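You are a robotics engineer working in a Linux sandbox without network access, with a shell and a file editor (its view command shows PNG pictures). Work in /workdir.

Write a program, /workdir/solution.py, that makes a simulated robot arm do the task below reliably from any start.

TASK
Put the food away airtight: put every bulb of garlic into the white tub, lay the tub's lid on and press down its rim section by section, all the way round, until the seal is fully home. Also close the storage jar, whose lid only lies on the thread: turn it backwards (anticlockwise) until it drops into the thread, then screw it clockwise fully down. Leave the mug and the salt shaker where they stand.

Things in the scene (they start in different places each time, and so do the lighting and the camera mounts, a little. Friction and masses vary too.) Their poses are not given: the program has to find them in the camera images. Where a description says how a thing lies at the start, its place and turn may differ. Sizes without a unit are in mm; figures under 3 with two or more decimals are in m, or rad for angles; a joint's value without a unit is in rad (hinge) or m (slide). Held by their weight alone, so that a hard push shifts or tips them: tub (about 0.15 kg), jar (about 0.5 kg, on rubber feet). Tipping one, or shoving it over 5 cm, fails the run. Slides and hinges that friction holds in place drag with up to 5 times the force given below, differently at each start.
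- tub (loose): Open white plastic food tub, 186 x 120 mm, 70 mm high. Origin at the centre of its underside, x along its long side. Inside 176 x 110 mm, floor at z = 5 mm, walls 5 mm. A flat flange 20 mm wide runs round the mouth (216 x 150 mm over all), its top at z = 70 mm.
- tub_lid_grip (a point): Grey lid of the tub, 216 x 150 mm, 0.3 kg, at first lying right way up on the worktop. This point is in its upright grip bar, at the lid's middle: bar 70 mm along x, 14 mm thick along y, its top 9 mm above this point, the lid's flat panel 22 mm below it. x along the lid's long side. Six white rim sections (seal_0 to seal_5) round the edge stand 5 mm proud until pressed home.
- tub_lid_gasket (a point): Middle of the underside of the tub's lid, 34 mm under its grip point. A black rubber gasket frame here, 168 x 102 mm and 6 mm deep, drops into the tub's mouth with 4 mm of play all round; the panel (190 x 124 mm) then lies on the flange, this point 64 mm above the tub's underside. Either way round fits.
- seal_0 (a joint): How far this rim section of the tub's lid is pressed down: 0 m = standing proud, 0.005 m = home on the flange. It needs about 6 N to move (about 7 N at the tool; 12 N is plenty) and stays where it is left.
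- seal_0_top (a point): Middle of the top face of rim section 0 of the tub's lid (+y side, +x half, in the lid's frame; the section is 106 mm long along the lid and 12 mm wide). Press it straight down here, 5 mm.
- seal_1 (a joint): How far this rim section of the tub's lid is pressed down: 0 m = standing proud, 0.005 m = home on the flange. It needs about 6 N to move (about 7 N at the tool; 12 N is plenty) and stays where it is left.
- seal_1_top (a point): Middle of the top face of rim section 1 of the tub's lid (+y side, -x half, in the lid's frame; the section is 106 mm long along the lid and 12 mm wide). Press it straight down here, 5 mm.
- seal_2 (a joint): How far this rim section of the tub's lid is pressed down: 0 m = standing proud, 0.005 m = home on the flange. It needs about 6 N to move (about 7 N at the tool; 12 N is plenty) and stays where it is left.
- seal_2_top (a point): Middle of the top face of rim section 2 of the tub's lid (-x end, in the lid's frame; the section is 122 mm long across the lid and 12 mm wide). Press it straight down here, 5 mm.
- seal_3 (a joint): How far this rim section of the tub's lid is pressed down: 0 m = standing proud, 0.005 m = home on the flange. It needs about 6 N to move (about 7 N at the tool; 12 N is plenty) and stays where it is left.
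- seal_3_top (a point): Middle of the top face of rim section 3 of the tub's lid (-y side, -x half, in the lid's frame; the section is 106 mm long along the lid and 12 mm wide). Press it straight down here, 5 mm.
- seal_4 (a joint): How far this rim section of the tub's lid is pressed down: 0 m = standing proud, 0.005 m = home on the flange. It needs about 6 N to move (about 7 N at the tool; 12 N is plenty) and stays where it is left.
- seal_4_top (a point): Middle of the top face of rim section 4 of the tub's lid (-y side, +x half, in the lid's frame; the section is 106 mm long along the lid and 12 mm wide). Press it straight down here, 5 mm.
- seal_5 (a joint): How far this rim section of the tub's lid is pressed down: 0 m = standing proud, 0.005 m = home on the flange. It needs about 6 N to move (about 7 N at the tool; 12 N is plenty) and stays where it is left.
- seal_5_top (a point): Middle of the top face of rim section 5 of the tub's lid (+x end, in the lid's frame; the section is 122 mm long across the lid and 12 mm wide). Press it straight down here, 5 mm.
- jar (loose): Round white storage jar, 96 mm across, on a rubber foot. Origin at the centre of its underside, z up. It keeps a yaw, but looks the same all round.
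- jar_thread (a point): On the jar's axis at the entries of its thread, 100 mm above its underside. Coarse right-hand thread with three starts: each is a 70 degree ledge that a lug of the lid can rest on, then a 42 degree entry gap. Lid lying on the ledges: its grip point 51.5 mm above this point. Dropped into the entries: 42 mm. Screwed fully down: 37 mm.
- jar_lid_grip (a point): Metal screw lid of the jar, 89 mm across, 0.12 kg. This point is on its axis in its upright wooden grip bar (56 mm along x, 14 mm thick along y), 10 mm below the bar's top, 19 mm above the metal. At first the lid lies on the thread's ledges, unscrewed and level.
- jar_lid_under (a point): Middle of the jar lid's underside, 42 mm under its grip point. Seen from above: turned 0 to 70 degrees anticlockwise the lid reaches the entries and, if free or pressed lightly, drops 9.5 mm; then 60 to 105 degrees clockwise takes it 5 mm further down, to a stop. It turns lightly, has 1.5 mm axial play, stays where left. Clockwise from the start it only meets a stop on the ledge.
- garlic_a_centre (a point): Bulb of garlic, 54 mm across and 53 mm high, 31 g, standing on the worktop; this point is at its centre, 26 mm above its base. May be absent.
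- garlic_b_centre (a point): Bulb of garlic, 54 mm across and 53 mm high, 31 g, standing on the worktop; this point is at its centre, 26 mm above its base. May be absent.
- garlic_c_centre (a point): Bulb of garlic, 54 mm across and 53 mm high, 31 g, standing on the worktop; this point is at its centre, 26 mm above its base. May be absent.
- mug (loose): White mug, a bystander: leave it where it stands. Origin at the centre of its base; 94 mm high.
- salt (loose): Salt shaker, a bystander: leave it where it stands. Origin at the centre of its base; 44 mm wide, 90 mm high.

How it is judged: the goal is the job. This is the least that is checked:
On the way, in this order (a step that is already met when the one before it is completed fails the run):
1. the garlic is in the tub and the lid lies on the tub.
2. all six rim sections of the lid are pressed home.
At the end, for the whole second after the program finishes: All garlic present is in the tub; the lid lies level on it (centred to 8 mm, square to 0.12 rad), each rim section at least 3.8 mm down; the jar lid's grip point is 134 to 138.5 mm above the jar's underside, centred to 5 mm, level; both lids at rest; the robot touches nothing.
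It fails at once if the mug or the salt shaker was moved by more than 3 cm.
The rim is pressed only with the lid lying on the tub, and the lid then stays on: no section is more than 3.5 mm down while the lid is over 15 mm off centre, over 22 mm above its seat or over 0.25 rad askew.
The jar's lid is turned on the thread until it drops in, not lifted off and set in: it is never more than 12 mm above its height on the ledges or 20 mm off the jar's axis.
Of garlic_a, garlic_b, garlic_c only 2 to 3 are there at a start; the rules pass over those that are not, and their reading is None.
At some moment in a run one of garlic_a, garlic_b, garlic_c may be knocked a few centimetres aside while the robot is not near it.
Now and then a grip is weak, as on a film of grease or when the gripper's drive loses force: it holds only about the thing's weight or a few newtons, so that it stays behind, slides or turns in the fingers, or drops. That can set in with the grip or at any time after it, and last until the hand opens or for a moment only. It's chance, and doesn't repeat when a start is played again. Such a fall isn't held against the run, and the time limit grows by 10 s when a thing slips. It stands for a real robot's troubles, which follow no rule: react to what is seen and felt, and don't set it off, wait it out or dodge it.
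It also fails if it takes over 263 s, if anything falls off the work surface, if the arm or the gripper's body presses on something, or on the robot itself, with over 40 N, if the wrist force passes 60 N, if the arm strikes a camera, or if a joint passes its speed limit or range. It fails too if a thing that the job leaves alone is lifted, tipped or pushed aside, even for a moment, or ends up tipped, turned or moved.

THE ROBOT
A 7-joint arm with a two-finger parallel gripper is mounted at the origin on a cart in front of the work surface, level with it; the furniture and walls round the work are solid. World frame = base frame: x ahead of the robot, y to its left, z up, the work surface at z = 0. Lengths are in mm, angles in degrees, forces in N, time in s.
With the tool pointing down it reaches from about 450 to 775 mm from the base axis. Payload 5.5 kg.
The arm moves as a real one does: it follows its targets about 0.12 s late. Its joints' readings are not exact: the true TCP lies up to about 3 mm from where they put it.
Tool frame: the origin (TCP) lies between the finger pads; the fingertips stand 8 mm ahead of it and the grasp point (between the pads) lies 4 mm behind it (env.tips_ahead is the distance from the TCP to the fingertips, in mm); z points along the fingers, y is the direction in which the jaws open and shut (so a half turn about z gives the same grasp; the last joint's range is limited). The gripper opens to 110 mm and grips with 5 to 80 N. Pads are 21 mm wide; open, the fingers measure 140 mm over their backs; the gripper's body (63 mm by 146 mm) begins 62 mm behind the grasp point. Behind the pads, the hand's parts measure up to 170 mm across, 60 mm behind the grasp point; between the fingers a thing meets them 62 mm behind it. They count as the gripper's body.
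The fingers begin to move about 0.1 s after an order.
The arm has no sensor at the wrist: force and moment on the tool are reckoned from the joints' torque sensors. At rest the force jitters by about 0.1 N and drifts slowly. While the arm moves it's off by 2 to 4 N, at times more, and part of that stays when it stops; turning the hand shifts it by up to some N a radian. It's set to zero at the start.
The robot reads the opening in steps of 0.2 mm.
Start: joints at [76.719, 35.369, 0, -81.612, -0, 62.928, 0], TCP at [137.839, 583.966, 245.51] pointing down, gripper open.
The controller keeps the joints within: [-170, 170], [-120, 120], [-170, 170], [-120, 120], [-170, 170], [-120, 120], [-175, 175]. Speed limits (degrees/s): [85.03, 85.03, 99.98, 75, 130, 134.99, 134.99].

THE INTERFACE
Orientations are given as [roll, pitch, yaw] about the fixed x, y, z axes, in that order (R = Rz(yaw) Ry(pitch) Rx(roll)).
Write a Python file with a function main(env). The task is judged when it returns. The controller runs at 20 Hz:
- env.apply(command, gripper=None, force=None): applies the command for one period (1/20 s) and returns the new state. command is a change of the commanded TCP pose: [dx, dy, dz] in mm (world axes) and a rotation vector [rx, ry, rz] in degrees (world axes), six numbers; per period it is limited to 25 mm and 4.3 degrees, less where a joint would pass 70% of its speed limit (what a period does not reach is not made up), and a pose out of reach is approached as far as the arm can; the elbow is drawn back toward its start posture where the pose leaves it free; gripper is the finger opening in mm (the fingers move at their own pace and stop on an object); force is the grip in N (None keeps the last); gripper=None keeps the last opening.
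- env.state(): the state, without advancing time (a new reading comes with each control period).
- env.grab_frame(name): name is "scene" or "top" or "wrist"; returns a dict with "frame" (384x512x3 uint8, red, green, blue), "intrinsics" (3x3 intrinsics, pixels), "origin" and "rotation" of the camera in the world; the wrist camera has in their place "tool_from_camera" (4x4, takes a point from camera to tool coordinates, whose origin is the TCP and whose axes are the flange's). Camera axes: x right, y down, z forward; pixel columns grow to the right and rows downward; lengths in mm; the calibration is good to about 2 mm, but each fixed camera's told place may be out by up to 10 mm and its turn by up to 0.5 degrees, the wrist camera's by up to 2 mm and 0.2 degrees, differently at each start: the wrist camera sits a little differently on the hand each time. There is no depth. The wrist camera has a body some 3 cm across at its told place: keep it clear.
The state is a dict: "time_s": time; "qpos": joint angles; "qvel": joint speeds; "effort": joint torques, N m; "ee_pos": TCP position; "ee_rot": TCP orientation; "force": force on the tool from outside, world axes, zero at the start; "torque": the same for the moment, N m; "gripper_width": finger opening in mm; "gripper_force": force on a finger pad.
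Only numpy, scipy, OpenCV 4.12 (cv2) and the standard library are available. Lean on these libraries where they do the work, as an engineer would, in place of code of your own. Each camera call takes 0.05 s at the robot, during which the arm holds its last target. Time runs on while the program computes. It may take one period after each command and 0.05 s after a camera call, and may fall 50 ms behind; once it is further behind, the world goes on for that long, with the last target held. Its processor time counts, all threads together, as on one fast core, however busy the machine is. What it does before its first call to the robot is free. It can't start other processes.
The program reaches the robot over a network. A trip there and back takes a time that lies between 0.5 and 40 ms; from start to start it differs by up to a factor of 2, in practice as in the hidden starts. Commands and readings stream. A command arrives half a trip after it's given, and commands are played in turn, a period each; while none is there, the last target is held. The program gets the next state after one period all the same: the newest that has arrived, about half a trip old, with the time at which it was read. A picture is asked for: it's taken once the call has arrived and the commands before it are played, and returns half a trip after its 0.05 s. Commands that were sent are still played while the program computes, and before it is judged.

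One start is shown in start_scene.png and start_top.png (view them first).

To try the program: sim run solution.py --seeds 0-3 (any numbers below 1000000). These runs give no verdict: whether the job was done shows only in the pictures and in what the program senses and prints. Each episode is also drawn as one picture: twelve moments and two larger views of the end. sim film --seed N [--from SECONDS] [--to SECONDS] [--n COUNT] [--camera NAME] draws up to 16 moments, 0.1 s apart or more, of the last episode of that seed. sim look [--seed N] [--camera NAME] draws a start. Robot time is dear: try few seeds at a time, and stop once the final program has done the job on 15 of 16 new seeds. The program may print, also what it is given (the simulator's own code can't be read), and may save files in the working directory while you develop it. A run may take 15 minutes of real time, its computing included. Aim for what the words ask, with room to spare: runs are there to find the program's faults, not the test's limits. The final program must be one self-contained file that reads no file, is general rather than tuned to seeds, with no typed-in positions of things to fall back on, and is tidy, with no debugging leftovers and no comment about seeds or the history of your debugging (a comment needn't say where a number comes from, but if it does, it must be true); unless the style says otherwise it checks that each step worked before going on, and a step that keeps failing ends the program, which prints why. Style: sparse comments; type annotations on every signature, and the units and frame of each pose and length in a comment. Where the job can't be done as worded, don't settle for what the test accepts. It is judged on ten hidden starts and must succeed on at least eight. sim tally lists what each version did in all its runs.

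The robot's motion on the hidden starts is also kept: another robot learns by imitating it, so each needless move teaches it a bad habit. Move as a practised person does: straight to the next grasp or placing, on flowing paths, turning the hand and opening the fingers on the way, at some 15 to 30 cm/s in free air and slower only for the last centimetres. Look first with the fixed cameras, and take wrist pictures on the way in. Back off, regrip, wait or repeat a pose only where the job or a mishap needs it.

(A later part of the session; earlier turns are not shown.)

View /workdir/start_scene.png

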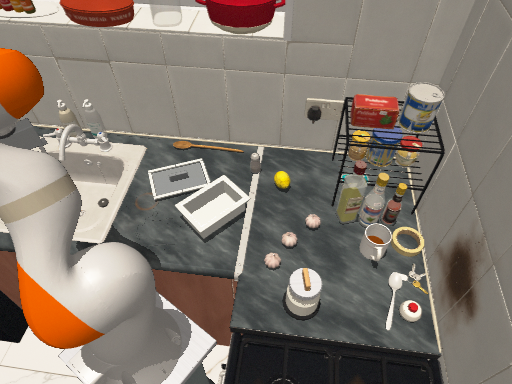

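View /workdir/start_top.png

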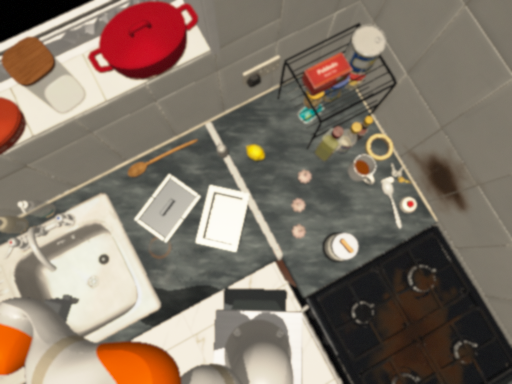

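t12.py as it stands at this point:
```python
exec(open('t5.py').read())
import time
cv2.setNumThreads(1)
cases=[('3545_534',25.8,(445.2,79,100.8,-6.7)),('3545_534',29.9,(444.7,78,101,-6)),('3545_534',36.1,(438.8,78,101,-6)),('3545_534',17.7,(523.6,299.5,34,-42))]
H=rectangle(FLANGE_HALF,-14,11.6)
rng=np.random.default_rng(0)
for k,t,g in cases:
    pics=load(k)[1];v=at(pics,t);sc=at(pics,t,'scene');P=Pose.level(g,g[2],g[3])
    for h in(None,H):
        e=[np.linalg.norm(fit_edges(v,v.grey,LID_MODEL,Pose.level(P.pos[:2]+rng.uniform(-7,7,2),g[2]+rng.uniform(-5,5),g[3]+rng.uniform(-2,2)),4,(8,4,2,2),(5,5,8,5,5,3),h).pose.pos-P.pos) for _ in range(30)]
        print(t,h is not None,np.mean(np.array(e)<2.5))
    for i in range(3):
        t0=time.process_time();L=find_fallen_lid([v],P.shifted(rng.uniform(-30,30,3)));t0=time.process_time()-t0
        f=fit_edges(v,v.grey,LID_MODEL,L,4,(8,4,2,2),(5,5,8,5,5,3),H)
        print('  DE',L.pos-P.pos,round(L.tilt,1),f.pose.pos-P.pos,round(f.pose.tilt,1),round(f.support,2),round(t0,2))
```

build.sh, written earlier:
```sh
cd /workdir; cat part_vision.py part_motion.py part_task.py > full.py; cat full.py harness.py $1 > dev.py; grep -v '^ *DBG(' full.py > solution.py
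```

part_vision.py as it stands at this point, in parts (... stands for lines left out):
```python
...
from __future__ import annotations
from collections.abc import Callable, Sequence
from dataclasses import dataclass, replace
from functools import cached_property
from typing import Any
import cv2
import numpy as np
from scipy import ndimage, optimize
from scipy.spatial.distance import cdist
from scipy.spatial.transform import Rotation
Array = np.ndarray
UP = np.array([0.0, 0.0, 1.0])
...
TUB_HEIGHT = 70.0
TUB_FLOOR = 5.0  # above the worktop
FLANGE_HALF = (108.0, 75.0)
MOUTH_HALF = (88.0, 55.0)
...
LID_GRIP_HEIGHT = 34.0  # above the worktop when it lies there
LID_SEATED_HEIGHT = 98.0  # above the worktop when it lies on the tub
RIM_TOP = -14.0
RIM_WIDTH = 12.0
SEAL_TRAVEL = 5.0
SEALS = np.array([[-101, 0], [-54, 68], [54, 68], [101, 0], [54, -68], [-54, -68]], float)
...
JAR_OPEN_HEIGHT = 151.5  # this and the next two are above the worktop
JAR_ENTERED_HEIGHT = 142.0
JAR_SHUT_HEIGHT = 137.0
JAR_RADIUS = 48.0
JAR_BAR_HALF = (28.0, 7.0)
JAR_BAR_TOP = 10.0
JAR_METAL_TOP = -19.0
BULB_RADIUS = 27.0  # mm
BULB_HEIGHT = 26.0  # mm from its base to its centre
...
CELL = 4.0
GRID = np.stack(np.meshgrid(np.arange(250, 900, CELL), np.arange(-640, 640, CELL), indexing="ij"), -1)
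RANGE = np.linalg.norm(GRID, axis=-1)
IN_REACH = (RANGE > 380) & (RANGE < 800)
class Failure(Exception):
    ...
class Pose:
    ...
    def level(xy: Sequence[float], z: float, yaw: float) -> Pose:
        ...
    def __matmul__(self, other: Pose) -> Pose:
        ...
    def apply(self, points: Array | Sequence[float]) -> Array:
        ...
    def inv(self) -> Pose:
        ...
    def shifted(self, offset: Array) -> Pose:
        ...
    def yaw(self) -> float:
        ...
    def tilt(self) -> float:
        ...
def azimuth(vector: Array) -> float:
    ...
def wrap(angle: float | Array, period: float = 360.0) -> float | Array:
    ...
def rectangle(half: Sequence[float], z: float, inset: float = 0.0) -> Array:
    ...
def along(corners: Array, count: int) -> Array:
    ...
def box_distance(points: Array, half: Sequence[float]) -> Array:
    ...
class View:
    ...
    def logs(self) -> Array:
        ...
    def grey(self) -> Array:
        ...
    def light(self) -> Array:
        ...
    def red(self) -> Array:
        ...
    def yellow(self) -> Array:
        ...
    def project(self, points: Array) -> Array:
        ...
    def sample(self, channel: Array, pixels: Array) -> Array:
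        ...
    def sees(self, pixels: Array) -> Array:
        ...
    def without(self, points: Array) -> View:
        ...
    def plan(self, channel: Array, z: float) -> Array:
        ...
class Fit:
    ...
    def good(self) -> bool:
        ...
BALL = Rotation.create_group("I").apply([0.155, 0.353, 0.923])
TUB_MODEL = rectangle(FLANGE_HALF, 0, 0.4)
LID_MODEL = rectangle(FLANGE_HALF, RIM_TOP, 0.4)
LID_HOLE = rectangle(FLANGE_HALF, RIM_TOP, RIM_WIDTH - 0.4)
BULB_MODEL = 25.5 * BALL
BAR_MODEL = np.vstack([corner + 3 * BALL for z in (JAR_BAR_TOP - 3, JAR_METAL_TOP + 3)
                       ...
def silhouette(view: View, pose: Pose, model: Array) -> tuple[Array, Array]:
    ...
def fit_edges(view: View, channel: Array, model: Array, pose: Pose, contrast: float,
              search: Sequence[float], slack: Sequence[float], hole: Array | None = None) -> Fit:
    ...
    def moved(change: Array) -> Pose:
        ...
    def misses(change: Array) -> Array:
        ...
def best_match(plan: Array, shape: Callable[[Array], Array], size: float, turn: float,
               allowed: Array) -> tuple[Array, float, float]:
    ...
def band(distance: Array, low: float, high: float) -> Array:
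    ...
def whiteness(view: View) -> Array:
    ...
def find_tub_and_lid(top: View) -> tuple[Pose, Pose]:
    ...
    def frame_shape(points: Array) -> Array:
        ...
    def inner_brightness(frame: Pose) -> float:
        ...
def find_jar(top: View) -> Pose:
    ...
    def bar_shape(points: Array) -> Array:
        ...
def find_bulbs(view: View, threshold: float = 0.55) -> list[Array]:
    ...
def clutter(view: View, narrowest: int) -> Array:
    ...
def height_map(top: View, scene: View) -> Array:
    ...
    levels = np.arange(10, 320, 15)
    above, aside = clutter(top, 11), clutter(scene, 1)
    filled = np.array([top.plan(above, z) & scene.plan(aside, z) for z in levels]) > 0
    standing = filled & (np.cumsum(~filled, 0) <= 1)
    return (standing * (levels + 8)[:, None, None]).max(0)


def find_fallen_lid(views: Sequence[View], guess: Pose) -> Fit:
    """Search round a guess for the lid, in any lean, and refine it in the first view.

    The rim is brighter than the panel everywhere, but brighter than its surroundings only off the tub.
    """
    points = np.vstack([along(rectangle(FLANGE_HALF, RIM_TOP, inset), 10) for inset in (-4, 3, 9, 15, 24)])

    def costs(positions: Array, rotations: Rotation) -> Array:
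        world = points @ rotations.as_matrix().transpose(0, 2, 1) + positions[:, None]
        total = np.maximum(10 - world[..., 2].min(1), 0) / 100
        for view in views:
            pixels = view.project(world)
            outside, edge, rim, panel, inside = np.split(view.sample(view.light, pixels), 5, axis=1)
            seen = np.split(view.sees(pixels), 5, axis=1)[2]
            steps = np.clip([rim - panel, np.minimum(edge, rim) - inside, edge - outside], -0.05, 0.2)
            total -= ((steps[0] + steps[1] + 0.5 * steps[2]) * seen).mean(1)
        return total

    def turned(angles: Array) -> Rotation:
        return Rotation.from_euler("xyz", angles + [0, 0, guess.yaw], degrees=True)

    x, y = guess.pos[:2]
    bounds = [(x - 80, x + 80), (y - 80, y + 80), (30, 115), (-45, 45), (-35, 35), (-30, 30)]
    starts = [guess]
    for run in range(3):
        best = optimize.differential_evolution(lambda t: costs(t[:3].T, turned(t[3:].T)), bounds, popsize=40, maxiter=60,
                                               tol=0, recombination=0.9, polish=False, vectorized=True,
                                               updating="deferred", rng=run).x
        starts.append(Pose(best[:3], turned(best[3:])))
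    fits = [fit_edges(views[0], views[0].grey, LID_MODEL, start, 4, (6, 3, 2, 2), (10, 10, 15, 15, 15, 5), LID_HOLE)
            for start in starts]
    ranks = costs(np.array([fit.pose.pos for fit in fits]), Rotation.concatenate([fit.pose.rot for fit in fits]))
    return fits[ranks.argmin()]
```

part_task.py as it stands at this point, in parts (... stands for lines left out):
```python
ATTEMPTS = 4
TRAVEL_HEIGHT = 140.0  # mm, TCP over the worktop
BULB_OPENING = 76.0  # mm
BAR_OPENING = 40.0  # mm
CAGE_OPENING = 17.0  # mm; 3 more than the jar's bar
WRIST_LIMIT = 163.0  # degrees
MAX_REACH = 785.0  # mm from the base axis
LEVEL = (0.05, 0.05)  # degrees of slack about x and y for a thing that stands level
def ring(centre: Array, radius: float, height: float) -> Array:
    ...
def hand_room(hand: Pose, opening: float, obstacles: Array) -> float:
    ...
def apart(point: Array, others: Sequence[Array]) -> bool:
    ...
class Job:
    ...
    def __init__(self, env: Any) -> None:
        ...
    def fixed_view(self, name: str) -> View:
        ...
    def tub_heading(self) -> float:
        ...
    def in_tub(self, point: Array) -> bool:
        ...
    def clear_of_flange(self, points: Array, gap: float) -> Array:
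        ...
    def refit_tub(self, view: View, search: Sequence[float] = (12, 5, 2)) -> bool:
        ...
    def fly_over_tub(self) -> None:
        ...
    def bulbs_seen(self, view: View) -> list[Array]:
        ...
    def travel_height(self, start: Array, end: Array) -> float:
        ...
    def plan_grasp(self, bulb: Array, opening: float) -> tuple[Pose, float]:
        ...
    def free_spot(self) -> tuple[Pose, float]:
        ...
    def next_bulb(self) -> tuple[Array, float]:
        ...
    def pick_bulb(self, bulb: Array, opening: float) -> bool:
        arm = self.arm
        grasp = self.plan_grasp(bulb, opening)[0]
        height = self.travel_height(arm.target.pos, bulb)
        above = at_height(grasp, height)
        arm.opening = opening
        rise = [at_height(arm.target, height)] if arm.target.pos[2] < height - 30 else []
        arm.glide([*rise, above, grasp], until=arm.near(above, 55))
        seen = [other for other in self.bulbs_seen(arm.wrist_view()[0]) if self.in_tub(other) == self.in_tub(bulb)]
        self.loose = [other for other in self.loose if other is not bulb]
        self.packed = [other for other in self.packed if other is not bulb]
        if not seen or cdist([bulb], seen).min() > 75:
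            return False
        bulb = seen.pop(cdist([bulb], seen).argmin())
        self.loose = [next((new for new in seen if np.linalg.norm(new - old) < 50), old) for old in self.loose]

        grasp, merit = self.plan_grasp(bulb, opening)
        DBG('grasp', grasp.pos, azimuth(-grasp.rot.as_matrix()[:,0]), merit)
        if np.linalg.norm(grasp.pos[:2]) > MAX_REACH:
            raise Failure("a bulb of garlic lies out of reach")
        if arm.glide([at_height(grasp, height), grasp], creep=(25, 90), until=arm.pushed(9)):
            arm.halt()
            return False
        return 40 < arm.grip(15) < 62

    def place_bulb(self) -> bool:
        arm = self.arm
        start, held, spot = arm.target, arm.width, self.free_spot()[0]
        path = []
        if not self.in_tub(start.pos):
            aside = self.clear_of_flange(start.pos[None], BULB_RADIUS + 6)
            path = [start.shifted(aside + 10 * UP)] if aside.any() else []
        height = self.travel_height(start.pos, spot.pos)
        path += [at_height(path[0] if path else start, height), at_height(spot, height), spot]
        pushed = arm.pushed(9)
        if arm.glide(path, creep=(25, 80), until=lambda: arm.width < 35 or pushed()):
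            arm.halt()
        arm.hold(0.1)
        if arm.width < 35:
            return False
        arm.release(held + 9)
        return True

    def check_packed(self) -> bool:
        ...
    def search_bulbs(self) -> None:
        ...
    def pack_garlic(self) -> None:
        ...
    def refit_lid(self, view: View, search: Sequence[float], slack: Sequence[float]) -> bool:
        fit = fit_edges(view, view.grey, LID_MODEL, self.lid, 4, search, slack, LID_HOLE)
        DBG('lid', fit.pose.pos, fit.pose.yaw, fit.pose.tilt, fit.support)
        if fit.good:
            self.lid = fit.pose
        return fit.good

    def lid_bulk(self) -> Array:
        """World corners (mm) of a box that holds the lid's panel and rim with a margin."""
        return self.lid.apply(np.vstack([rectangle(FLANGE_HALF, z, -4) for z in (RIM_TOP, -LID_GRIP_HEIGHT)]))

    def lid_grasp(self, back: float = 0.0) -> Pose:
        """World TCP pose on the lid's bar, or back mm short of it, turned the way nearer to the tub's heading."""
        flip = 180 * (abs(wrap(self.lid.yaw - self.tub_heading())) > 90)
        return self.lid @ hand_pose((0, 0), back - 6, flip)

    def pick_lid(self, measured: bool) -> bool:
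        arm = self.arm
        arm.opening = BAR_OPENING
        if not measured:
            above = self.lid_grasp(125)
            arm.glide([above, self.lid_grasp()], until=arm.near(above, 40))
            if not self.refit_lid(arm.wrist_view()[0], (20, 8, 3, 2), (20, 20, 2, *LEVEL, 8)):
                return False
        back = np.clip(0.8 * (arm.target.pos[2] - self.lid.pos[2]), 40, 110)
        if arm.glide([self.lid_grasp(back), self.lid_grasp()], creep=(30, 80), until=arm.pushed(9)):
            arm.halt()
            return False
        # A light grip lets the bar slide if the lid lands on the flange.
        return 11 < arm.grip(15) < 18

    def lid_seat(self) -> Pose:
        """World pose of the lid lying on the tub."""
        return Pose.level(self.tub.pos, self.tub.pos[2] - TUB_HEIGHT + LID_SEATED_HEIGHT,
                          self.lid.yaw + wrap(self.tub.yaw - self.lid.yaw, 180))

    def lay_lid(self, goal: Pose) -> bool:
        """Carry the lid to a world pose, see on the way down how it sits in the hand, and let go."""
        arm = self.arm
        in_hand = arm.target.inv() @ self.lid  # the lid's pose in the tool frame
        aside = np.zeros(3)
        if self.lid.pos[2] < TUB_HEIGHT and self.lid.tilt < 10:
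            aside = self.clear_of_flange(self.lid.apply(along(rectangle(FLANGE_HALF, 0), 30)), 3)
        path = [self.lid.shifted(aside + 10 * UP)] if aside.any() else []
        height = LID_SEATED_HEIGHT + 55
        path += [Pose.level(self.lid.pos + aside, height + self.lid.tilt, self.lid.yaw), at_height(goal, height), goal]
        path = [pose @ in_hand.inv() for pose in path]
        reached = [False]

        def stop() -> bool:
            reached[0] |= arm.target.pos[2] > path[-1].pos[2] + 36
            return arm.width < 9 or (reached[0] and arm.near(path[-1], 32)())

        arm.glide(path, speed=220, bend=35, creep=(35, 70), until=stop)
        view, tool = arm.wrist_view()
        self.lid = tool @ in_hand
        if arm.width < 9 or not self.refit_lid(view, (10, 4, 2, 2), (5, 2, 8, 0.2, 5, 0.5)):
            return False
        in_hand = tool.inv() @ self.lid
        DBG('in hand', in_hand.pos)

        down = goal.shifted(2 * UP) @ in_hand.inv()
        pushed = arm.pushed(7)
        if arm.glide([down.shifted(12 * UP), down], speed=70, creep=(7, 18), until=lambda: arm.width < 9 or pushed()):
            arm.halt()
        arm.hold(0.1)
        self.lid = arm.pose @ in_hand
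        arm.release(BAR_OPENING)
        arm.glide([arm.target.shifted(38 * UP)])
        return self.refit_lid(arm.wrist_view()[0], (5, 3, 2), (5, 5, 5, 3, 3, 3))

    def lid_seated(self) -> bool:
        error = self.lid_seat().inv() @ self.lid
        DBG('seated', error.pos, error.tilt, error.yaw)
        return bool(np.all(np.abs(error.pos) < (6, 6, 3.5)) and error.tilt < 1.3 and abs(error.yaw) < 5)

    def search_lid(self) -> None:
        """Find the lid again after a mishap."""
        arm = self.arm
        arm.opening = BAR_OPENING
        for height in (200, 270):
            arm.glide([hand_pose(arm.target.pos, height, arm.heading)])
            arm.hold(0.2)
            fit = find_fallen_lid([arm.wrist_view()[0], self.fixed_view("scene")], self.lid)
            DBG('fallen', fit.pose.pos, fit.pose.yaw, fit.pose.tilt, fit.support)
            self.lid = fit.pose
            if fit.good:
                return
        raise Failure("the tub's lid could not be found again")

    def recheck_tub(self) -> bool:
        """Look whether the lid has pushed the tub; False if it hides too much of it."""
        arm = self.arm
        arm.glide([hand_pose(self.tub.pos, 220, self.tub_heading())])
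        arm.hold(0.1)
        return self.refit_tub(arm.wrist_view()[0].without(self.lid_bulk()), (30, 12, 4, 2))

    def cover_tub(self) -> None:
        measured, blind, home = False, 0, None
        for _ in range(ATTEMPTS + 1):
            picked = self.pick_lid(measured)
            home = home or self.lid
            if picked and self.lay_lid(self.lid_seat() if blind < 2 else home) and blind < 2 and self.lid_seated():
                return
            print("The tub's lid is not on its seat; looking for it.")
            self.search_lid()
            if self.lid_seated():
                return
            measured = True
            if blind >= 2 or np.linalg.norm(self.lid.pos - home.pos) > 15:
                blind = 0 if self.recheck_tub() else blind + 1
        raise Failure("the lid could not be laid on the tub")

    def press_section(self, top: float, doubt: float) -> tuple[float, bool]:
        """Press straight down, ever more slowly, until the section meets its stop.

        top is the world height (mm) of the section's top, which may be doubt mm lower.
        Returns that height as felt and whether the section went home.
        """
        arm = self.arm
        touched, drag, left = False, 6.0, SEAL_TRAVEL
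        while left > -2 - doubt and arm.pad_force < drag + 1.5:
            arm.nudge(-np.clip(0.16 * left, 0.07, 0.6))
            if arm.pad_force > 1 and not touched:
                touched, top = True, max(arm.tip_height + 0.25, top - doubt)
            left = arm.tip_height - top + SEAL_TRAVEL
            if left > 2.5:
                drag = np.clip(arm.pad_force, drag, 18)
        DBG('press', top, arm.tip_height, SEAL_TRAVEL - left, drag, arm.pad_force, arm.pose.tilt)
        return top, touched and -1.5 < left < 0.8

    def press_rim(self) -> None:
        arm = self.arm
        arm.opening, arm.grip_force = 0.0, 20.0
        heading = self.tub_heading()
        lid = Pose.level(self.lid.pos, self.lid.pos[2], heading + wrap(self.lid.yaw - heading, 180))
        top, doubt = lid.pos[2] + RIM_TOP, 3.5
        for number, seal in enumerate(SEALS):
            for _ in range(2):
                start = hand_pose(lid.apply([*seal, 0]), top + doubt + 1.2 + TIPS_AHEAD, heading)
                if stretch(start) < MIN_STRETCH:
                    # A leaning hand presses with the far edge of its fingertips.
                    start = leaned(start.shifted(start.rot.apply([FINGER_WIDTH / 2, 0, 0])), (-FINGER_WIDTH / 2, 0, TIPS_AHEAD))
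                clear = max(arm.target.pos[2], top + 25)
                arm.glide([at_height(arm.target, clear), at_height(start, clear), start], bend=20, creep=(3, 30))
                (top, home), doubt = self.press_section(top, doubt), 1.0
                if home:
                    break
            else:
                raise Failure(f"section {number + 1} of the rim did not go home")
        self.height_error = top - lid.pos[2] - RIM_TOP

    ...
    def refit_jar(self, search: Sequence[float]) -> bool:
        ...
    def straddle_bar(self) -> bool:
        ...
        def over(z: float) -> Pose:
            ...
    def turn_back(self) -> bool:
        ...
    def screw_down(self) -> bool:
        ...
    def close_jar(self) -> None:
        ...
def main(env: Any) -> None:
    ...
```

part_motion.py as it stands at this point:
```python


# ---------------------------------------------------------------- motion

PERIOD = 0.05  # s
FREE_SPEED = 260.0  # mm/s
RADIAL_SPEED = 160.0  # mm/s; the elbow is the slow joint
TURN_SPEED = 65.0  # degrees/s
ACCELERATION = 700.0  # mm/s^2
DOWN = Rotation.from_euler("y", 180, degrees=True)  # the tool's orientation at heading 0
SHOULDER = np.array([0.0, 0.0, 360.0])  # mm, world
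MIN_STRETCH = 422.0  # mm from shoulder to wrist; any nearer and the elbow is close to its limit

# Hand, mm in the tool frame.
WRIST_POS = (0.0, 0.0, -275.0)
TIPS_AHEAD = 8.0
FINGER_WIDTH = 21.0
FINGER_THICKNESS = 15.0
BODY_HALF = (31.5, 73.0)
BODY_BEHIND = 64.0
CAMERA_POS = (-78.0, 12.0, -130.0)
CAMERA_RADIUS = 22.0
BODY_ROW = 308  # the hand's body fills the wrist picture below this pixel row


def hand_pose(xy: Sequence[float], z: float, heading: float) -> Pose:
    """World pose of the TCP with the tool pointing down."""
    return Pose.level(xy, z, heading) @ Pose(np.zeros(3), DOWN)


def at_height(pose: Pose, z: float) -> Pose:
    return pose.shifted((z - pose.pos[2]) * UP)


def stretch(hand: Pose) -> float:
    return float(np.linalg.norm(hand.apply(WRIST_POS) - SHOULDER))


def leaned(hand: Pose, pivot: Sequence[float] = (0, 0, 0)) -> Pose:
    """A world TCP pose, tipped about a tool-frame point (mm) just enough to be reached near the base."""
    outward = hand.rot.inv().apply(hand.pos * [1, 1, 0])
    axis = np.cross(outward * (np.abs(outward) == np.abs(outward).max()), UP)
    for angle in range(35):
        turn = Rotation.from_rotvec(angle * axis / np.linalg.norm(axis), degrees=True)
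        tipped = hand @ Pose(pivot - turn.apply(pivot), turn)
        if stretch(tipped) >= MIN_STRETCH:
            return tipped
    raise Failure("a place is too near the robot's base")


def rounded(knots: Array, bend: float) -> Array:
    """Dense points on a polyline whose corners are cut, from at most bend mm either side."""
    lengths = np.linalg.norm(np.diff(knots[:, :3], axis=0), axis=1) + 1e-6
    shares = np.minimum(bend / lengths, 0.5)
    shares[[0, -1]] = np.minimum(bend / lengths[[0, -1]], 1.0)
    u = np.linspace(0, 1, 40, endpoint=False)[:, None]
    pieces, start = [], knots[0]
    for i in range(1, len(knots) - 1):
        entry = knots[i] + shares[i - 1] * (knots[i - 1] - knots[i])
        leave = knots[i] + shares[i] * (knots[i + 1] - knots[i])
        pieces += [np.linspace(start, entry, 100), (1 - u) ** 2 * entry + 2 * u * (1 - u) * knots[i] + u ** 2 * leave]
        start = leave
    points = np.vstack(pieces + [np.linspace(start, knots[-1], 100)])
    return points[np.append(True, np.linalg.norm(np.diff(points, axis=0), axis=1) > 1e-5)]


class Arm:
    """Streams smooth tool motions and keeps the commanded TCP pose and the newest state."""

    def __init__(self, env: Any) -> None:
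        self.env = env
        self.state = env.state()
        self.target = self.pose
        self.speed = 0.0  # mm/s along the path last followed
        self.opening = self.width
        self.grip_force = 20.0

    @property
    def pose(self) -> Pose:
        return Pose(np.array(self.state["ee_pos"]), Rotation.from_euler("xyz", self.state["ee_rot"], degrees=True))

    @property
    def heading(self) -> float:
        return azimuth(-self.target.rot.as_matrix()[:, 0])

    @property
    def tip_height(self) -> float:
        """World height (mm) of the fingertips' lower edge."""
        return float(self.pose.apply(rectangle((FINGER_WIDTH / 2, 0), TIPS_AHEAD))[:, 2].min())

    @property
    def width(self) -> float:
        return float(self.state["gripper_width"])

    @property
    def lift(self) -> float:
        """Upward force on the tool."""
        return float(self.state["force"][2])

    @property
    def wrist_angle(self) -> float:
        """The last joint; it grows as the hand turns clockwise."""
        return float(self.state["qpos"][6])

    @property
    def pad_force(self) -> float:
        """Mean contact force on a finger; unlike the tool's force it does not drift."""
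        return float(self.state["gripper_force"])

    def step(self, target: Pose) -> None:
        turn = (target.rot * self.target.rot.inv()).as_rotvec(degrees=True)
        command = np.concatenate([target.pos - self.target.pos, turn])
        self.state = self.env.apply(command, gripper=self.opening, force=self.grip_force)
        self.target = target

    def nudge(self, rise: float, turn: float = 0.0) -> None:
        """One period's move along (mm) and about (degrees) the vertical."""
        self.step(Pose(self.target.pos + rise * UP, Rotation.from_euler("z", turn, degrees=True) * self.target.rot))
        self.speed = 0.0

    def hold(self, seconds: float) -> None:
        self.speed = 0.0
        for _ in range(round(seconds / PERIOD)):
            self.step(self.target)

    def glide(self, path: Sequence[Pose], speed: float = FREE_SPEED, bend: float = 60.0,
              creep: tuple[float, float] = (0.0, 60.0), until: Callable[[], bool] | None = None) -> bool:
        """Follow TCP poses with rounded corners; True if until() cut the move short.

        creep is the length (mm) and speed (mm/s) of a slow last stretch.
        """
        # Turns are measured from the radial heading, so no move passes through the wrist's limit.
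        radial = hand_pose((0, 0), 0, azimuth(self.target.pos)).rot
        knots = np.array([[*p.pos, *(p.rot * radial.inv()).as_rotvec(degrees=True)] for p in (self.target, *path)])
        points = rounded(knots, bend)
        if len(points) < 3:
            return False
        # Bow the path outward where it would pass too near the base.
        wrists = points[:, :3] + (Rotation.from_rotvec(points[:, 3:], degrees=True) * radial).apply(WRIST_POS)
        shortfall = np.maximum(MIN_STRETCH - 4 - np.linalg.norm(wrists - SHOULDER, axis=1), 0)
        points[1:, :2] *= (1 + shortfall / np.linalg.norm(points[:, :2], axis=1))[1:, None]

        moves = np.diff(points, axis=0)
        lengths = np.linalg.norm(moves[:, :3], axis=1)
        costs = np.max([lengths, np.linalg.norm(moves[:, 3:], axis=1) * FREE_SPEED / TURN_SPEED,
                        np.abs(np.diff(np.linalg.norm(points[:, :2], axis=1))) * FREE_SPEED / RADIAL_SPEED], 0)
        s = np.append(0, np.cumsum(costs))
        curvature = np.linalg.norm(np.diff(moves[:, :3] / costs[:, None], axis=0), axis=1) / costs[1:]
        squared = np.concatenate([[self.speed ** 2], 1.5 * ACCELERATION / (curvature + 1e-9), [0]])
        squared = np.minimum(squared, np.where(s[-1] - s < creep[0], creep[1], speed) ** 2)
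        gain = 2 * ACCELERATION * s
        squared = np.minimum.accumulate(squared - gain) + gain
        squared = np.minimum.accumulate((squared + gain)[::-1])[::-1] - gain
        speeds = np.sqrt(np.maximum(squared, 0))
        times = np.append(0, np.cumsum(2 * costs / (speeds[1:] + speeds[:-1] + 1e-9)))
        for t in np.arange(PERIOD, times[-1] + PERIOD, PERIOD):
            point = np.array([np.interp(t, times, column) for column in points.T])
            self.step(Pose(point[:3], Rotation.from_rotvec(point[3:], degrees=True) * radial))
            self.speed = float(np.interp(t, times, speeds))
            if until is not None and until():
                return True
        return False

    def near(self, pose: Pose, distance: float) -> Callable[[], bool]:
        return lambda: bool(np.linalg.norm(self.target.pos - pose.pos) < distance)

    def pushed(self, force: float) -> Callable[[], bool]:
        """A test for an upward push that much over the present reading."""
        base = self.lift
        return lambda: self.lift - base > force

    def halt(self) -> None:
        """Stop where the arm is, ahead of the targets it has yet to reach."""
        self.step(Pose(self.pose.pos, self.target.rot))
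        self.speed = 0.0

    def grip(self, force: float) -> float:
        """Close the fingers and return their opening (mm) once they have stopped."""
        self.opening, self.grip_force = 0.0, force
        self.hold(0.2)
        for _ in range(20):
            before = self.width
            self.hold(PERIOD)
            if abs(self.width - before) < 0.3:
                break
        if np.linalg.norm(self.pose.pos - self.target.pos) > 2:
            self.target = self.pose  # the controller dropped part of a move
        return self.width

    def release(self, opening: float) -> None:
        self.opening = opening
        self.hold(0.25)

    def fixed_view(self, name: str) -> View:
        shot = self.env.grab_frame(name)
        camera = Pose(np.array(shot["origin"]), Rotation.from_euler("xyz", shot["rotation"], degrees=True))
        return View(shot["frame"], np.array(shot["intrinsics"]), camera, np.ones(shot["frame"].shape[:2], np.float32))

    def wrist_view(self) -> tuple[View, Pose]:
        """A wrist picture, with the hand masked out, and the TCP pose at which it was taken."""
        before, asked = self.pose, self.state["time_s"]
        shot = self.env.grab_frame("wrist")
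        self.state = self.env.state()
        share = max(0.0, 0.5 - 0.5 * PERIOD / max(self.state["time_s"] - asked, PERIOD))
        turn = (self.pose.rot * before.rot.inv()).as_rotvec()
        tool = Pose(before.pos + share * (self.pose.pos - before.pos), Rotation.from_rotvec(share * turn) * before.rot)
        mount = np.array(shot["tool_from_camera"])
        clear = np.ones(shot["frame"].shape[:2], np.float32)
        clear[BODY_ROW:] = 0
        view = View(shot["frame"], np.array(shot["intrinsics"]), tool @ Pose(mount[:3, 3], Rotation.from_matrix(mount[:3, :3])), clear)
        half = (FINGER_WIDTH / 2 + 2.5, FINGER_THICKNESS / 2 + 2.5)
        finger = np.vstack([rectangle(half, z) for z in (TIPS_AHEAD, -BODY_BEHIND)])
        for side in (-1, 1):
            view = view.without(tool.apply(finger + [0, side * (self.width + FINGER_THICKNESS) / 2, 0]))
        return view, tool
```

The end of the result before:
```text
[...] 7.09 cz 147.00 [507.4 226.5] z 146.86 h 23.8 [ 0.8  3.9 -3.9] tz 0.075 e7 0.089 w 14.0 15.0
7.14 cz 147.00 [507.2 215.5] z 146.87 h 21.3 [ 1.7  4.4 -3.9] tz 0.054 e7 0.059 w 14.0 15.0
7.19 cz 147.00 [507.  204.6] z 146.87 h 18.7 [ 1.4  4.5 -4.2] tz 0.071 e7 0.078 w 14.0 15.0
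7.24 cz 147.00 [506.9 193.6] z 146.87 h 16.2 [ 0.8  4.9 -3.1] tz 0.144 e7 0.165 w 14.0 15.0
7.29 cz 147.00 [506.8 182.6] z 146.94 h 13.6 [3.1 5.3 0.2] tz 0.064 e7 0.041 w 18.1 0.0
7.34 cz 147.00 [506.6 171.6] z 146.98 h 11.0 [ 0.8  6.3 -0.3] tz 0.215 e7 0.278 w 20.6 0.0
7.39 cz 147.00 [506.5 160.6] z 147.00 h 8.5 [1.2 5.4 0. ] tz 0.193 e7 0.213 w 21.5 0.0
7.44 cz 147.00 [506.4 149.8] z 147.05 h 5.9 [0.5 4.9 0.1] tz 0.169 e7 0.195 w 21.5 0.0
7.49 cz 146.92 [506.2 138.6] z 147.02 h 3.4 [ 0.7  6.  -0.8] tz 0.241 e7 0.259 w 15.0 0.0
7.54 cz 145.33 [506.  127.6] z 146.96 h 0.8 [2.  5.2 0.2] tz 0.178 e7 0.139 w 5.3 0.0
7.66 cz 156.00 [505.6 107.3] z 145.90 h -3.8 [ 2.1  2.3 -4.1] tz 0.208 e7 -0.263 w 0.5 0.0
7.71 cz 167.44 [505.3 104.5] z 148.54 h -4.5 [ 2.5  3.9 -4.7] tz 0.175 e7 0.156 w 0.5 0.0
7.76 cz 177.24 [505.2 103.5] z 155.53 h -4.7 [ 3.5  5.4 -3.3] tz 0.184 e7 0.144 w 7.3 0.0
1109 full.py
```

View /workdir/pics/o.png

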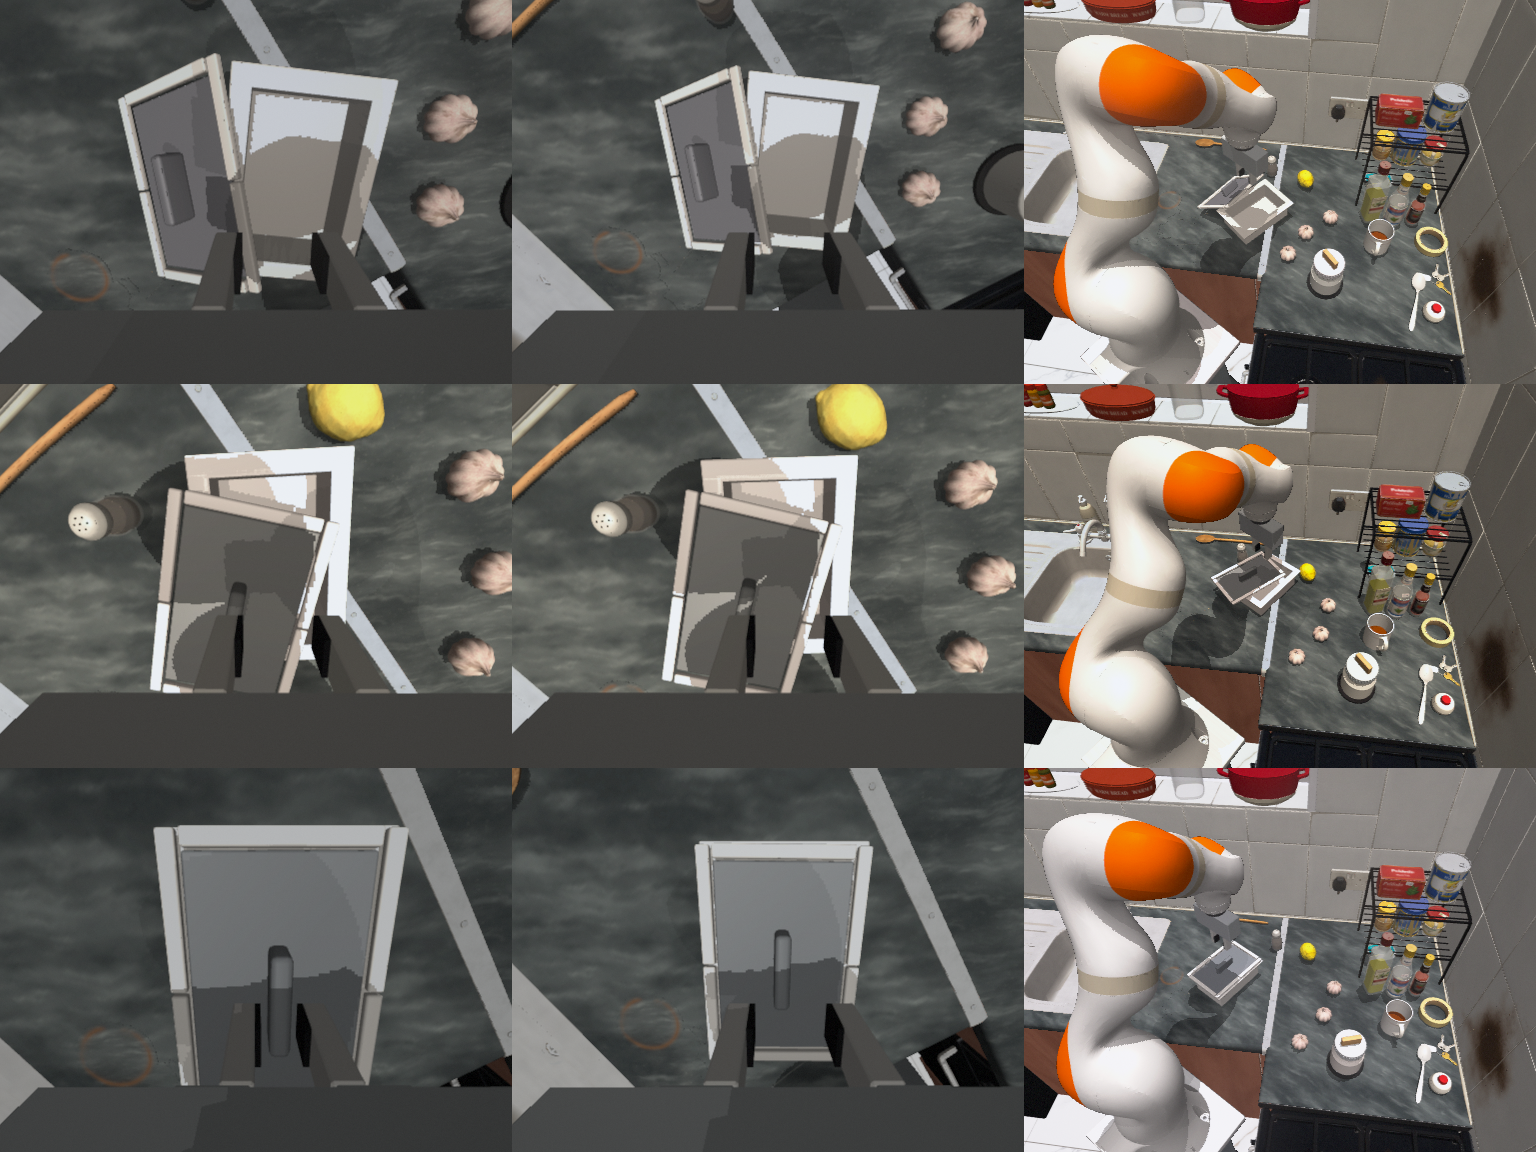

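```bash
cd /workdir; wc -l part_*.py; grep -n "^def \|^class " part_vision.py; mkdir -p keep; cp d/r3572_442.pkl d/rA.pkl; cp d/r3329_437.pkl d/rB.pkl; cp d/r3389_259.pkl d/rC.pkl; cp d/r3545_534.pkl d/rD.pkl
python3 - <<'E'
s=open('part_vision.py').read()
s=s.replace("def find_fallen_lid(views: Sequence[View], guess: Pose) -> Fit:","def find_fallen_lid(views: Sequence[View], guess: Pose, tub: Pose) -> Fit:")
s=s.replace('''        total = np.maximum(10 - world[..., 2].min(1), 0) / 100
''','''        over_tub = box_distance(tub.inv().apply(world[:, :80]), FLANGE_HALF) < -5
        sunk = np.where(over_tub, TUB_HEIGHT + 8, 8) - world[:, :80, 2]
        total = np.clip(sunk / 40, 0, 0.5).mean(1)
''')
s=s.replace("(x - 80, x + 80), (y - 80, y + 80), (30, 115), (-45, 45), (-35, 35), (-30, 30)]","(x - 90, x + 90), (y - 90, y + 90), (30, 110), (-55, 55), (-35, 35), (-30, 30)]")
s=s.replace('''    return fits[ranks.argmin()]
''','''    return fit_edges(views[0], views[0].grey, LID_MODEL, fits[ranks.argmin()].pose, 4, (1, 1), (3, 3, 3, 3, 3, 3))
''')
open('part_vision.py','w').write(s)
E
sh build.sh; cat > t12.py <<'E'
exec(open('t5.py').read())
import time
cv2.setNumThreads(1)
rng=np.random.default_rng(0)
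cases=[('A',8.3,(507,200,140,17),(505,82,-10),(3,0)),('A',10.4,(507,200,140,17),(505,82,-10),(3,0)),('B',9.1,(555,170,140,-22),(599,116,-5.4),(0,0)),('C',8.8,(478,200,100,-3),(480,196,-3),(0,0)),('D',25.8,(445,79,100,-6.7),(456,79,-6.6),(0,0)),('D',36.1,(439,78,101,-6),(456,79,-6.6),(0,0)),('D',17.7,(523,299,60,-42),(456,79,-6.6),(0,0))]
for k,t,g,tb,_ in cases:
    pics=load(k)[1];v=at(pics,t);sc=at(pics,t,'scene');P=Pose.level(g,g[2],g[3]);T=Pose.level(tb,70,tb[2])
    s0=at(pics,0,'scene');f=fit_edges(s0,s0.grey,TUB_MODEL,T,8,(35,14,6),(30,30,.1,*LEVEL,5));sc=replace(sc,camera=sc.camera.shifted(T.pos-f.pose.pos))
    for i in range(4):
        t0=time.process_time();f=find_fallen_lid([v,sc],P.shifted(rng.uniform(-30,30,3)),T);t0=time.process_time()-t0
        print(k,t,f.pose.pos,f.pose.rot.as_euler('xyz',degrees=True),round(f.support,2),round(t0,2))
E
python3 t12.py
```

```text
  215 part_motion.py
  505 part_task.py
  389 part_vision.py
 1109 total
56:class Failure(Exception):
61:class Pose:
92:def azimuth(vector: Array) -> float:
96:def wrap(angle: float | Array, period: float = 360.0) -> float | Array:
100:def rectangle(half: Sequence[float], z: float, inset: float = 0.0) -> Array:
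106:def along(corners: Array, count: int) -> Array:
113:def box_distance(points: Array, half: Sequence[float]) -> Array:
123:class View:
176:class Fit:
197:def silhouette(view: View, pose: Pose, model: Array) -> tuple[Array, Array]:
211:def fit_edges(view: View, channel: Array, model: Array, pose: Pose, contrast: float,
256:def best_match(plan: Array, shape: Callable[[Array], Array], size: float, turn: float,
269:def band(distance: Array, low: float, high: float) -> Array:
275:def whiteness(view: View) -> Array:
281:def find_tub_and_lid(top: View) -> tuple[Pose, Pose]:
303:def find_jar(top: View) -> Pose:
319:def find_bulbs(view: View, threshold: float = 0.55) -> list[Array]:
337:def clutter(view: View, narrowest: int) -> Array:
348:def height_map(top: View, scene: View) -> Array:
357:def find_fallen_lid(views: Sequence[View], guess: Pose) -> Fit:
A 8.3 [514.53 199.03  73.93] [-30.94  10.32   5.13] 0.88 1.82
A 8.3 [514.53 199.02  73.94] [-30.94  10.31   5.12] 0.88 2.12
A 8.3 [514.54 199.03  73.94] [-30.94  10.32   5.12] 0.88 1.62
A 8.3 [514.54 199.03  73.92] [-30.94  10.32   5.13] 0.88 1.75
A 10.4 [514.52 199.04  74.12] [-30.93  10.12   4.98] 0.91 1.74
A 10.4 [514.53 199.05  74.11] [-30.92  10.14   4.98] 0.91 1.6
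A 10.4 [514.52 199.05  74.11] [-30.92  10.13   4.98] 0.91 1.65
A 10.4 [514.52 199.05  74.11] [-30.93  10.13   4.98] 0.91 1.7
B 9.1 [560.6  159.51 102.69] [ -1.81  -1.55 -18.36] 0.9 1.56
B 9.1 [560.61 159.52 102.69] [ -1.82  -1.55 -18.36] 0.9 1.55
B 9.1 [560.6  159.52 102.7 ] [ -1.81  -1.55 -18.36] 0.9 1.54
B 9.1 [560.6  159.51 102.69] [ -1.79  -1.55 -18.36] 0.9 1.72
C 8.8 [478.29 198.12  99.46] [-1.23  0.72 -3.56] 0.98 1.84
C 8.8 [478.29 198.11  99.47] [-1.22  0.73 -3.56] 0.98 1.98
C 8.8 [478.29 198.11  99.47] [-1.22  0.73 -3.56] 0.98 1.59
C 8.8 [478.29 198.11  99.47] [-1.21  0.72 -3.56] 0.98 1.64
D 25.8 [445.21  79.08 100.91] [ 0.08  1.46 -6.69] 0.85 1.67
D 25.8 [445.21  79.18 100.88] [-0.06  1.44 -6.69] 0.85 1.72
D 25.8 [445.21  79.15 100.89] [-0.02  1.44 -6.69] 0.85 1.52
D 25.8 [445.21  79.18 100.87] [-0.07  1.44 -6.69] 0.85 1.52
D 36.1 [438.68  78.3  100.87] [-0.01  1.34 -5.99] 0.91 1.54
D 36.1 [438.68  78.31 100.87] [-0.01  1.33 -5.99] 0.91 1.67
D 36.1 [438.68  78.31 100.87] [-0.    1.33 -5.99] 0.91 1.85
D 36.1 [438.68  78.3  100.87] [-0.    1.34 -5.99] 0.91 2.24
D 17.7 [523.81 299.81  34.52] [ -0.42   0.1  -42.28] 1.0 1.97
D 17.7 [523.81 299.81  34.51] [ -0.43   0.1  -42.28] 1.0 1.77
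D 17.7 [523.8  299.81  34.51] [ -0.41   0.09 -42.28] 1.0 1.77
D 17.7 [523.81 299.81  34.51] [ -0.42   0.1  -42.28] 1.0 1.63
```

```bash
cd /workdir; python3 - <<'E'
s=open('part_task.py').read()
s=s.replace("fit = fit_edges(view, view.grey, LID_MODEL, self.lid, 4, search, slack, LID_HOLE)","fit = fit_edges(view, view.grey, LID_MODEL, self.lid, 4, search, slack)")
a=s.index("    def lid_bulk"); b=s.index("    def press_section")
s=s[:a]+'''    def lid_grasp(self, back: float = 0.0) -> Pose:
        """World TCP pose on the lid's bar, or back mm short of it, turned the way nearer to the tub's heading."""
        flip = 180 * (abs(wrap(self.lid.yaw - self.tub_heading())) > 90)
        return leaned(self.lid @ hand_pose((0, 0), -6, flip)) @ Pose.level((0, 0), -back, 0)

    def lid_seat(self) -> Pose:
        """World pose of the lid lying on the tub."""
        return Pose.level(self.tub.pos, self.tub.pos[2] - TUB_HEIGHT + LID_SEATED_HEIGHT,
                          self.lid.yaw + wrap(self.tub.yaw - self.lid.yaw, 180))

    def lid_seated(self) -> bool:
        """With its gasket on the flange the lid stands at least 3 mm high and 2 degrees aslant."""
        error = self.lid_seat().inv() @ self.lid
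        DBG('seated', error.pos, error.tilt, error.yaw)
        return bool(np.abs(error.pos).max() < 6 and error.pos[2] < 1.6 and error.tilt < 1.1 and abs(error.yaw) < 5)

    def approach_lid(self) -> None:
        arm = self.arm
        arm.opening = BAR_OPENING
        above = self.lid_grasp(125)
        arm.glide([above, self.lid_grasp()], until=arm.near(above, 40))
        if not self.refit_lid(arm.wrist_view()[0], (20, 8, 3, 2), (20, 20, 2, *LEVEL, 8)):
            self.search_lid(self.lid)

    def grasp_lid(self) -> bool:
        arm = self.arm
        back = np.clip(0.8 * (arm.target.pos[2] - self.lid.pos[2]), 40, 110)
        if arm.glide([self.lid_grasp(back), self.lid_grasp()], creep=(30, 80), until=arm.pushed(9)):
            arm.halt()
            return False
        # A light grip lets the bar slide if the lid lands on the flange.
        return 11 < arm.grip(15) < 18

    def lay_lid(self, goal: Pose) -> bool:
        """Carry the lid to a world pose, see on the way down how it sits in the hand, and let go."""
        arm = self.arm
        in_hand = arm.target.inv() @ self.lid  # the lid's pose in the tool frame

        def lost() -> bool:
            if arm.pad_force > 1:
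                self.lid = arm.pose @ in_hand
            return arm.width < 9

        aside = np.zeros(3)
        if self.lid.pos[2] < TUB_HEIGHT and self.lid.tilt < 10:
            aside = self.clear_of_flange(self.lid.apply(along(rectangle(FLANGE_HALF, 0), 30)), 3)
        height = LID_SEATED_HEIGHT + 55
        path = [self.lid.shifted(aside + 10 * UP)] if aside.any() else []
        path += [Pose.level(self.lid.pos + aside, height + self.lid.tilt, self.lid.yaw), at_height(goal, height), goal]
        near_goal = arm.near(goal @ in_hand.inv(), 32)
        arm.glide([pose @ in_hand.inv() for pose in path], speed=220, bend=35, creep=(35, 70),
                  until=lambda: lost() or (near_goal() and arm.target.pos[2] < arm.pose.pos[2] - 2))
        if lost():
            return False
        view, tool = arm.wrist_view()
        self.lid = tool @ in_hand
        if not self.refit_lid(view, (10, 4, 2, 2), (5, 2, 8, 0.2, 5, 0.5)) or arm.pad_force < 1:
            return False
        in_hand = tool.inv() @ self.lid
        DBG('in hand', in_hand.pos)

        down = goal.shifted(2 * UP) @ in_hand.inv()
        pushed = arm.pushed(7)
        if arm.glide([down.shifted(12 * UP), down], speed=70, creep=(7, 18), until=lambda: lost() or pushed()):
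            arm.halt()
        arm.hold(0.1)
        self.lid = goal
        arm.release(BAR_OPENING)
        arm.glide([arm.target.shifted(38 * UP)])
        return self.refit_lid(arm.wrist_view()[0], (4, 2, 2), (5, 5, 8, 5, 5, 3))

    def search_lid(self, last_rest: Pose) -> None:
        """Find the lid again after a mishap; it may have stayed where it last rested (world pose)."""
        arm = self.arm
        arm.opening = BAR_OPENING
        for height in (190, 270):
            arm.glide([hand_pose(arm.target.pos, height, arm.heading)])
            arm.hold(0.2)
            view = arm.wrist_view()[0]
            fit = fit_edges(view, view.grey, LID_MODEL, last_rest, 4, (6, 3, 2), (5, 5, 1, *LEVEL, 3), LID_HOLE)
            if fit.support < 0.9 or last_rest.pos[2] > LID_GRIP_HEIGHT + 6:
                fit = find_fallen_lid([view, self.fixed_view("scene")], self.lid, self.tub)
            DBG('fallen', fit.pose.pos, fit.pose.yaw, fit.pose.tilt, fit.support)
            self.lid = fit.pose
            if fit.support > 0.7:
                return
        raise Failure("the tub's lid could not be found again")

    def recheck_tub(self) -> bool:
        """Look whether the lid has pushed the tub; False if it hides too much of it."""
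        arm = self.arm
        arm.glide([hand_pose(self.tub.pos, 210, self.tub_heading())])
        arm.hold(0.1)
        lid = np.vstack([rectangle(FLANGE_HALF, z, -4) for z in (RIM_TOP, -LID_GRIP_HEIGHT)])
        return self.refit_tub(arm.wrist_view()[0].without(self.lid.apply(lid)), (30, 12, 4, 2))

    def cover_tub(self) -> None:
        self.approach_lid()
        home, blind = self.lid, 0
        for _ in range(ATTEMPTS + 1):
            # A lid that keeps missing the mouth and hides the tub is set aside for a clear look.
            start, set_aside = self.lid, blind > 1
            laid = self.grasp_lid() and self.lay_lid(home if set_aside else self.lid_seat())
            if not (laid and (set_aside or self.lid_seated())):
                print("The tub's lid is not where it should be; looking for it.")
                self.search_lid(start)
            if self.lid_seated():
                return
            if set_aside or np.linalg.norm(self.lid.pos - home.pos) > 15:
                blind = 0 if self.recheck_tub() else blind + 1
        raise Failure("the lid could not be laid on the tub")

'''+s[b:]
s=s.replace("arm.width < 35","arm.width < 20")
s=s.replace('''                arm.glide([at_height(arm.target, clear), at_height(start, clear), start], bend=20, creep=(3, 30))
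''','''                if arm.glide([at_height(arm.target, clear), at_height(start, clear), start], bend=20, creep=(3, 30),
                             until=lambda: arm.pad_force > 3 and arm.target.pos[2] < arm.pose.pos[2] - 1):
                    arm.halt()
                    raise Failure(f"section {number + 1} of the rim stands too high: the lid is not on its seat")
''')
s=s.replace("        bulb = seen.pop(cdist([bulb], seen).argmin())\n","        DBG('off', cdist([bulb], seen).min())\n        bulb = seen.pop(cdist([bulb], seen).argmin())\n")
open('part_task.py','w').write(s)
s=open('part_motion.py').read()
a=s.index("        shortfall = "); b=s.index("        s = np.append(0")
s=s[:a]+'''        stretches = np.linalg.norm(wrists - SHOULDER, axis=1)
        shortfall = np.maximum(MIN_STRETCH - 4 - stretches, 0)
        points[1:, :2] *= (1 + shortfall / np.linalg.norm(points[:, :2], axis=1))[1:, None]

        # Each step costs the length (mm) that takes as long at full speed as its slowest part.
        moves = np.diff(points, axis=0)
        costs = FREE_SPEED * np.max([np.linalg.norm(moves[:, :3], axis=1) / FREE_SPEED,
                                     np.abs(np.diff(stretches)) / STRETCH_SPEED,
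                                     np.linalg.norm(moves[:, 3:] / [TILT_SPEED, TILT_SPEED, TURN_SPEED], axis=1)], 0)
'''+s[b:]
s=s.replace("RADIAL_SPEED = 160.0  # mm/s; the elbow is the slow joint","STRETCH_SPEED = 165.0  # mm/s between shoulder and wrist; the elbow is the slow joint").replace("TURN_SPEED = 65.0  # degrees/s\n","TURN_SPEED = 65.0  # degrees/s\nTILT_SPEED = 35.0  # degrees/s\n")
open('part_motion.py','w').write(s)
E
sh build.sh x_drop.py; sim run dev.py --seeds 4,10,8,7 | grep -v "  bulb"
```

```text
seed 4: ran (20.92 s, 1.89 s of it while the program computed)
  peaks (forces smoothed over 0.04 s; joint_speed as a share of its limit): {'wrist_N': 5.93, 'joint_speed': 0.47}
  printed:
    2.70 tub [504.67  81.69  68.8 ] -9.94 1.0
    3.37 tub [505.05  81.57  68.74] -9.91 0.95
    4.47 lid [509.11 347.    32.28] 51.79 0.01 1.0
    The tub's lid is not where it should be; looking for it.
    7.04 fallen [508.84 347.22  32.01] 51.97 0.01 0.98
    7.04 seated [-42.   262.33 -64.73] 0.01 61.89
    10.06 DROP 0.45
    The tub's lid is not where it should be; looking for it.
    11.06 fallen [513.44 192.86  76.88] 7.03 33.2 0.88
    11.06 seated [-10.89 111.08 -19.86] 33.2 16.95
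    13.40 tub [504.51  72.57  68.7 ] -11.13 0.92
    17.72 lid [503.12  76.4  135.05] -10.48 0.55 0.85
    17.72 in hand [ 1.64  0.15 -5.63]
    19.38 lid [504.29  72.57  95.48] -11.09 0.12 0.87
    19.38 seated [-0.22 -0.04 -1.22] 0.12 0.03
    19.38 seated [-0.22 -0.04 -1.22] 0.12 0.03
    OK
    log 3572_442
seed 10: ran (18.22 s, 1.88 s of it while the program computed)
  peaks (forces smoothed over 0.04 s; joint_speed as a share of its limit): {'wrist_N': 5.39, 'joint_speed': 0.41}
  printed:
    3.03 tub [518.84  10.91  69.53] -8.32 0.99
    3.64 tub [519.92   9.96  69.41] -8.37 0.98
    4.95 lid [426.22 308.49  33.14] -34.36 0.0 0.98
    7.46 DROP 0.25
    The tub's lid is not where it should be; looking for it.
    8.46 fallen [473.24 189.38  32.61] -25.03 0.83 1.0
    8.46 seated [-72.31 170.72 -64.8 ] 0.83 -16.65
    11.15 tub [520.33   8.27  69.47] -8.5 0.95
    15.02 lid [518.38  14.13 135.73] -8.91 0.04 0.9
    15.02 in hand [ 1.08  1.4  -5.49]
    16.68 lid [520.14   8.77  96.23] -8.49 0.37 0.9
    16.68 seated [-0.26  0.47 -1.24] 0.37 0.01
    16.68 seated [-0.26  0.47 -1.24] 0.37 0.01
    OK
    log 3458_376
seed 8: ran (15.27 s, 1.18 s of it while the program computed)
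  peaks (forces smoothed over 0.04 s; joint_speed as a share of its limit): {'wrist_N': 5.43, 'joint_speed': 0.43}
  printed:
    2.55 tub [444.05 103.24  71.18] 6.28 0.93
    3.17 tub [445.08 102.14  70.76] 6.14 0.88
    4.23 lid [521.6  326.49  34.39] -24.96 0.0 1.0
    7.05 DROP 0.55
    The tub's lid is not where it should be; looking for it.
    8.15 fallen [465.55 158.9  103.62] -4.47 0.53 0.81
    8.15 seated [26.42 54.24  4.86] 0.53 -10.61
    9.67 tub [444.79 104.11  70.81] 5.99 0.81
    12.03 lid [445.26 108.12 136.12] 5.19 0.29 0.85
    12.03 in hand [ 0.78  0.71 -6.04]
    13.70 lid [444.6  104.07  97.16] 5.91 0.37 0.84
    13.70 seated [-0.19 -0.03 -1.65] 0.37 -0.08
    13.70 seated [-0.19 -0.03 -1.65] 0.37 -0.08
    OK
    log 3317_482
seed 7: stopped at 11.05 s: the force at the wrist passed 60 N (11.05 s, 1.17 s of it while the program computed)
  peaks (forces smoothed over 0.04 s; joint_speed as a share of its limit): {'wrist_N': 70.65, 'joint_speed': 0.47}
  printed:
    2.69 tub [455.82  79.42  70.87] -6.59 1.0
    3.31 tub [456.33  79.09  70.82] -6.51 1.0
    4.33 lid [523.8  299.4   34.34] -42.64 0.0 0.97
    6.84 DROP 0.35
    The tub's lid is not where it should be; looking for it.
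    7.84 fallen [496.3  226.06  32.93] -14.01 12.63 0.76
    7.84 seated [ 23.04 150.55 -65.89] 12.63 -7.5
    9.46 tub [452.86  64.67  70.91] -8.92 0.9
seed 4 drawn, picture: /workdir/pics/film_37_4.png
seed 7 drawn, picture: /workdir/pics/film_37_7.png
seed 8 drawn, picture: /workdir/pics/film_37_8.png
seed 10 drawn, picture: /workdir/pics/film_37_10.png
4 run
```

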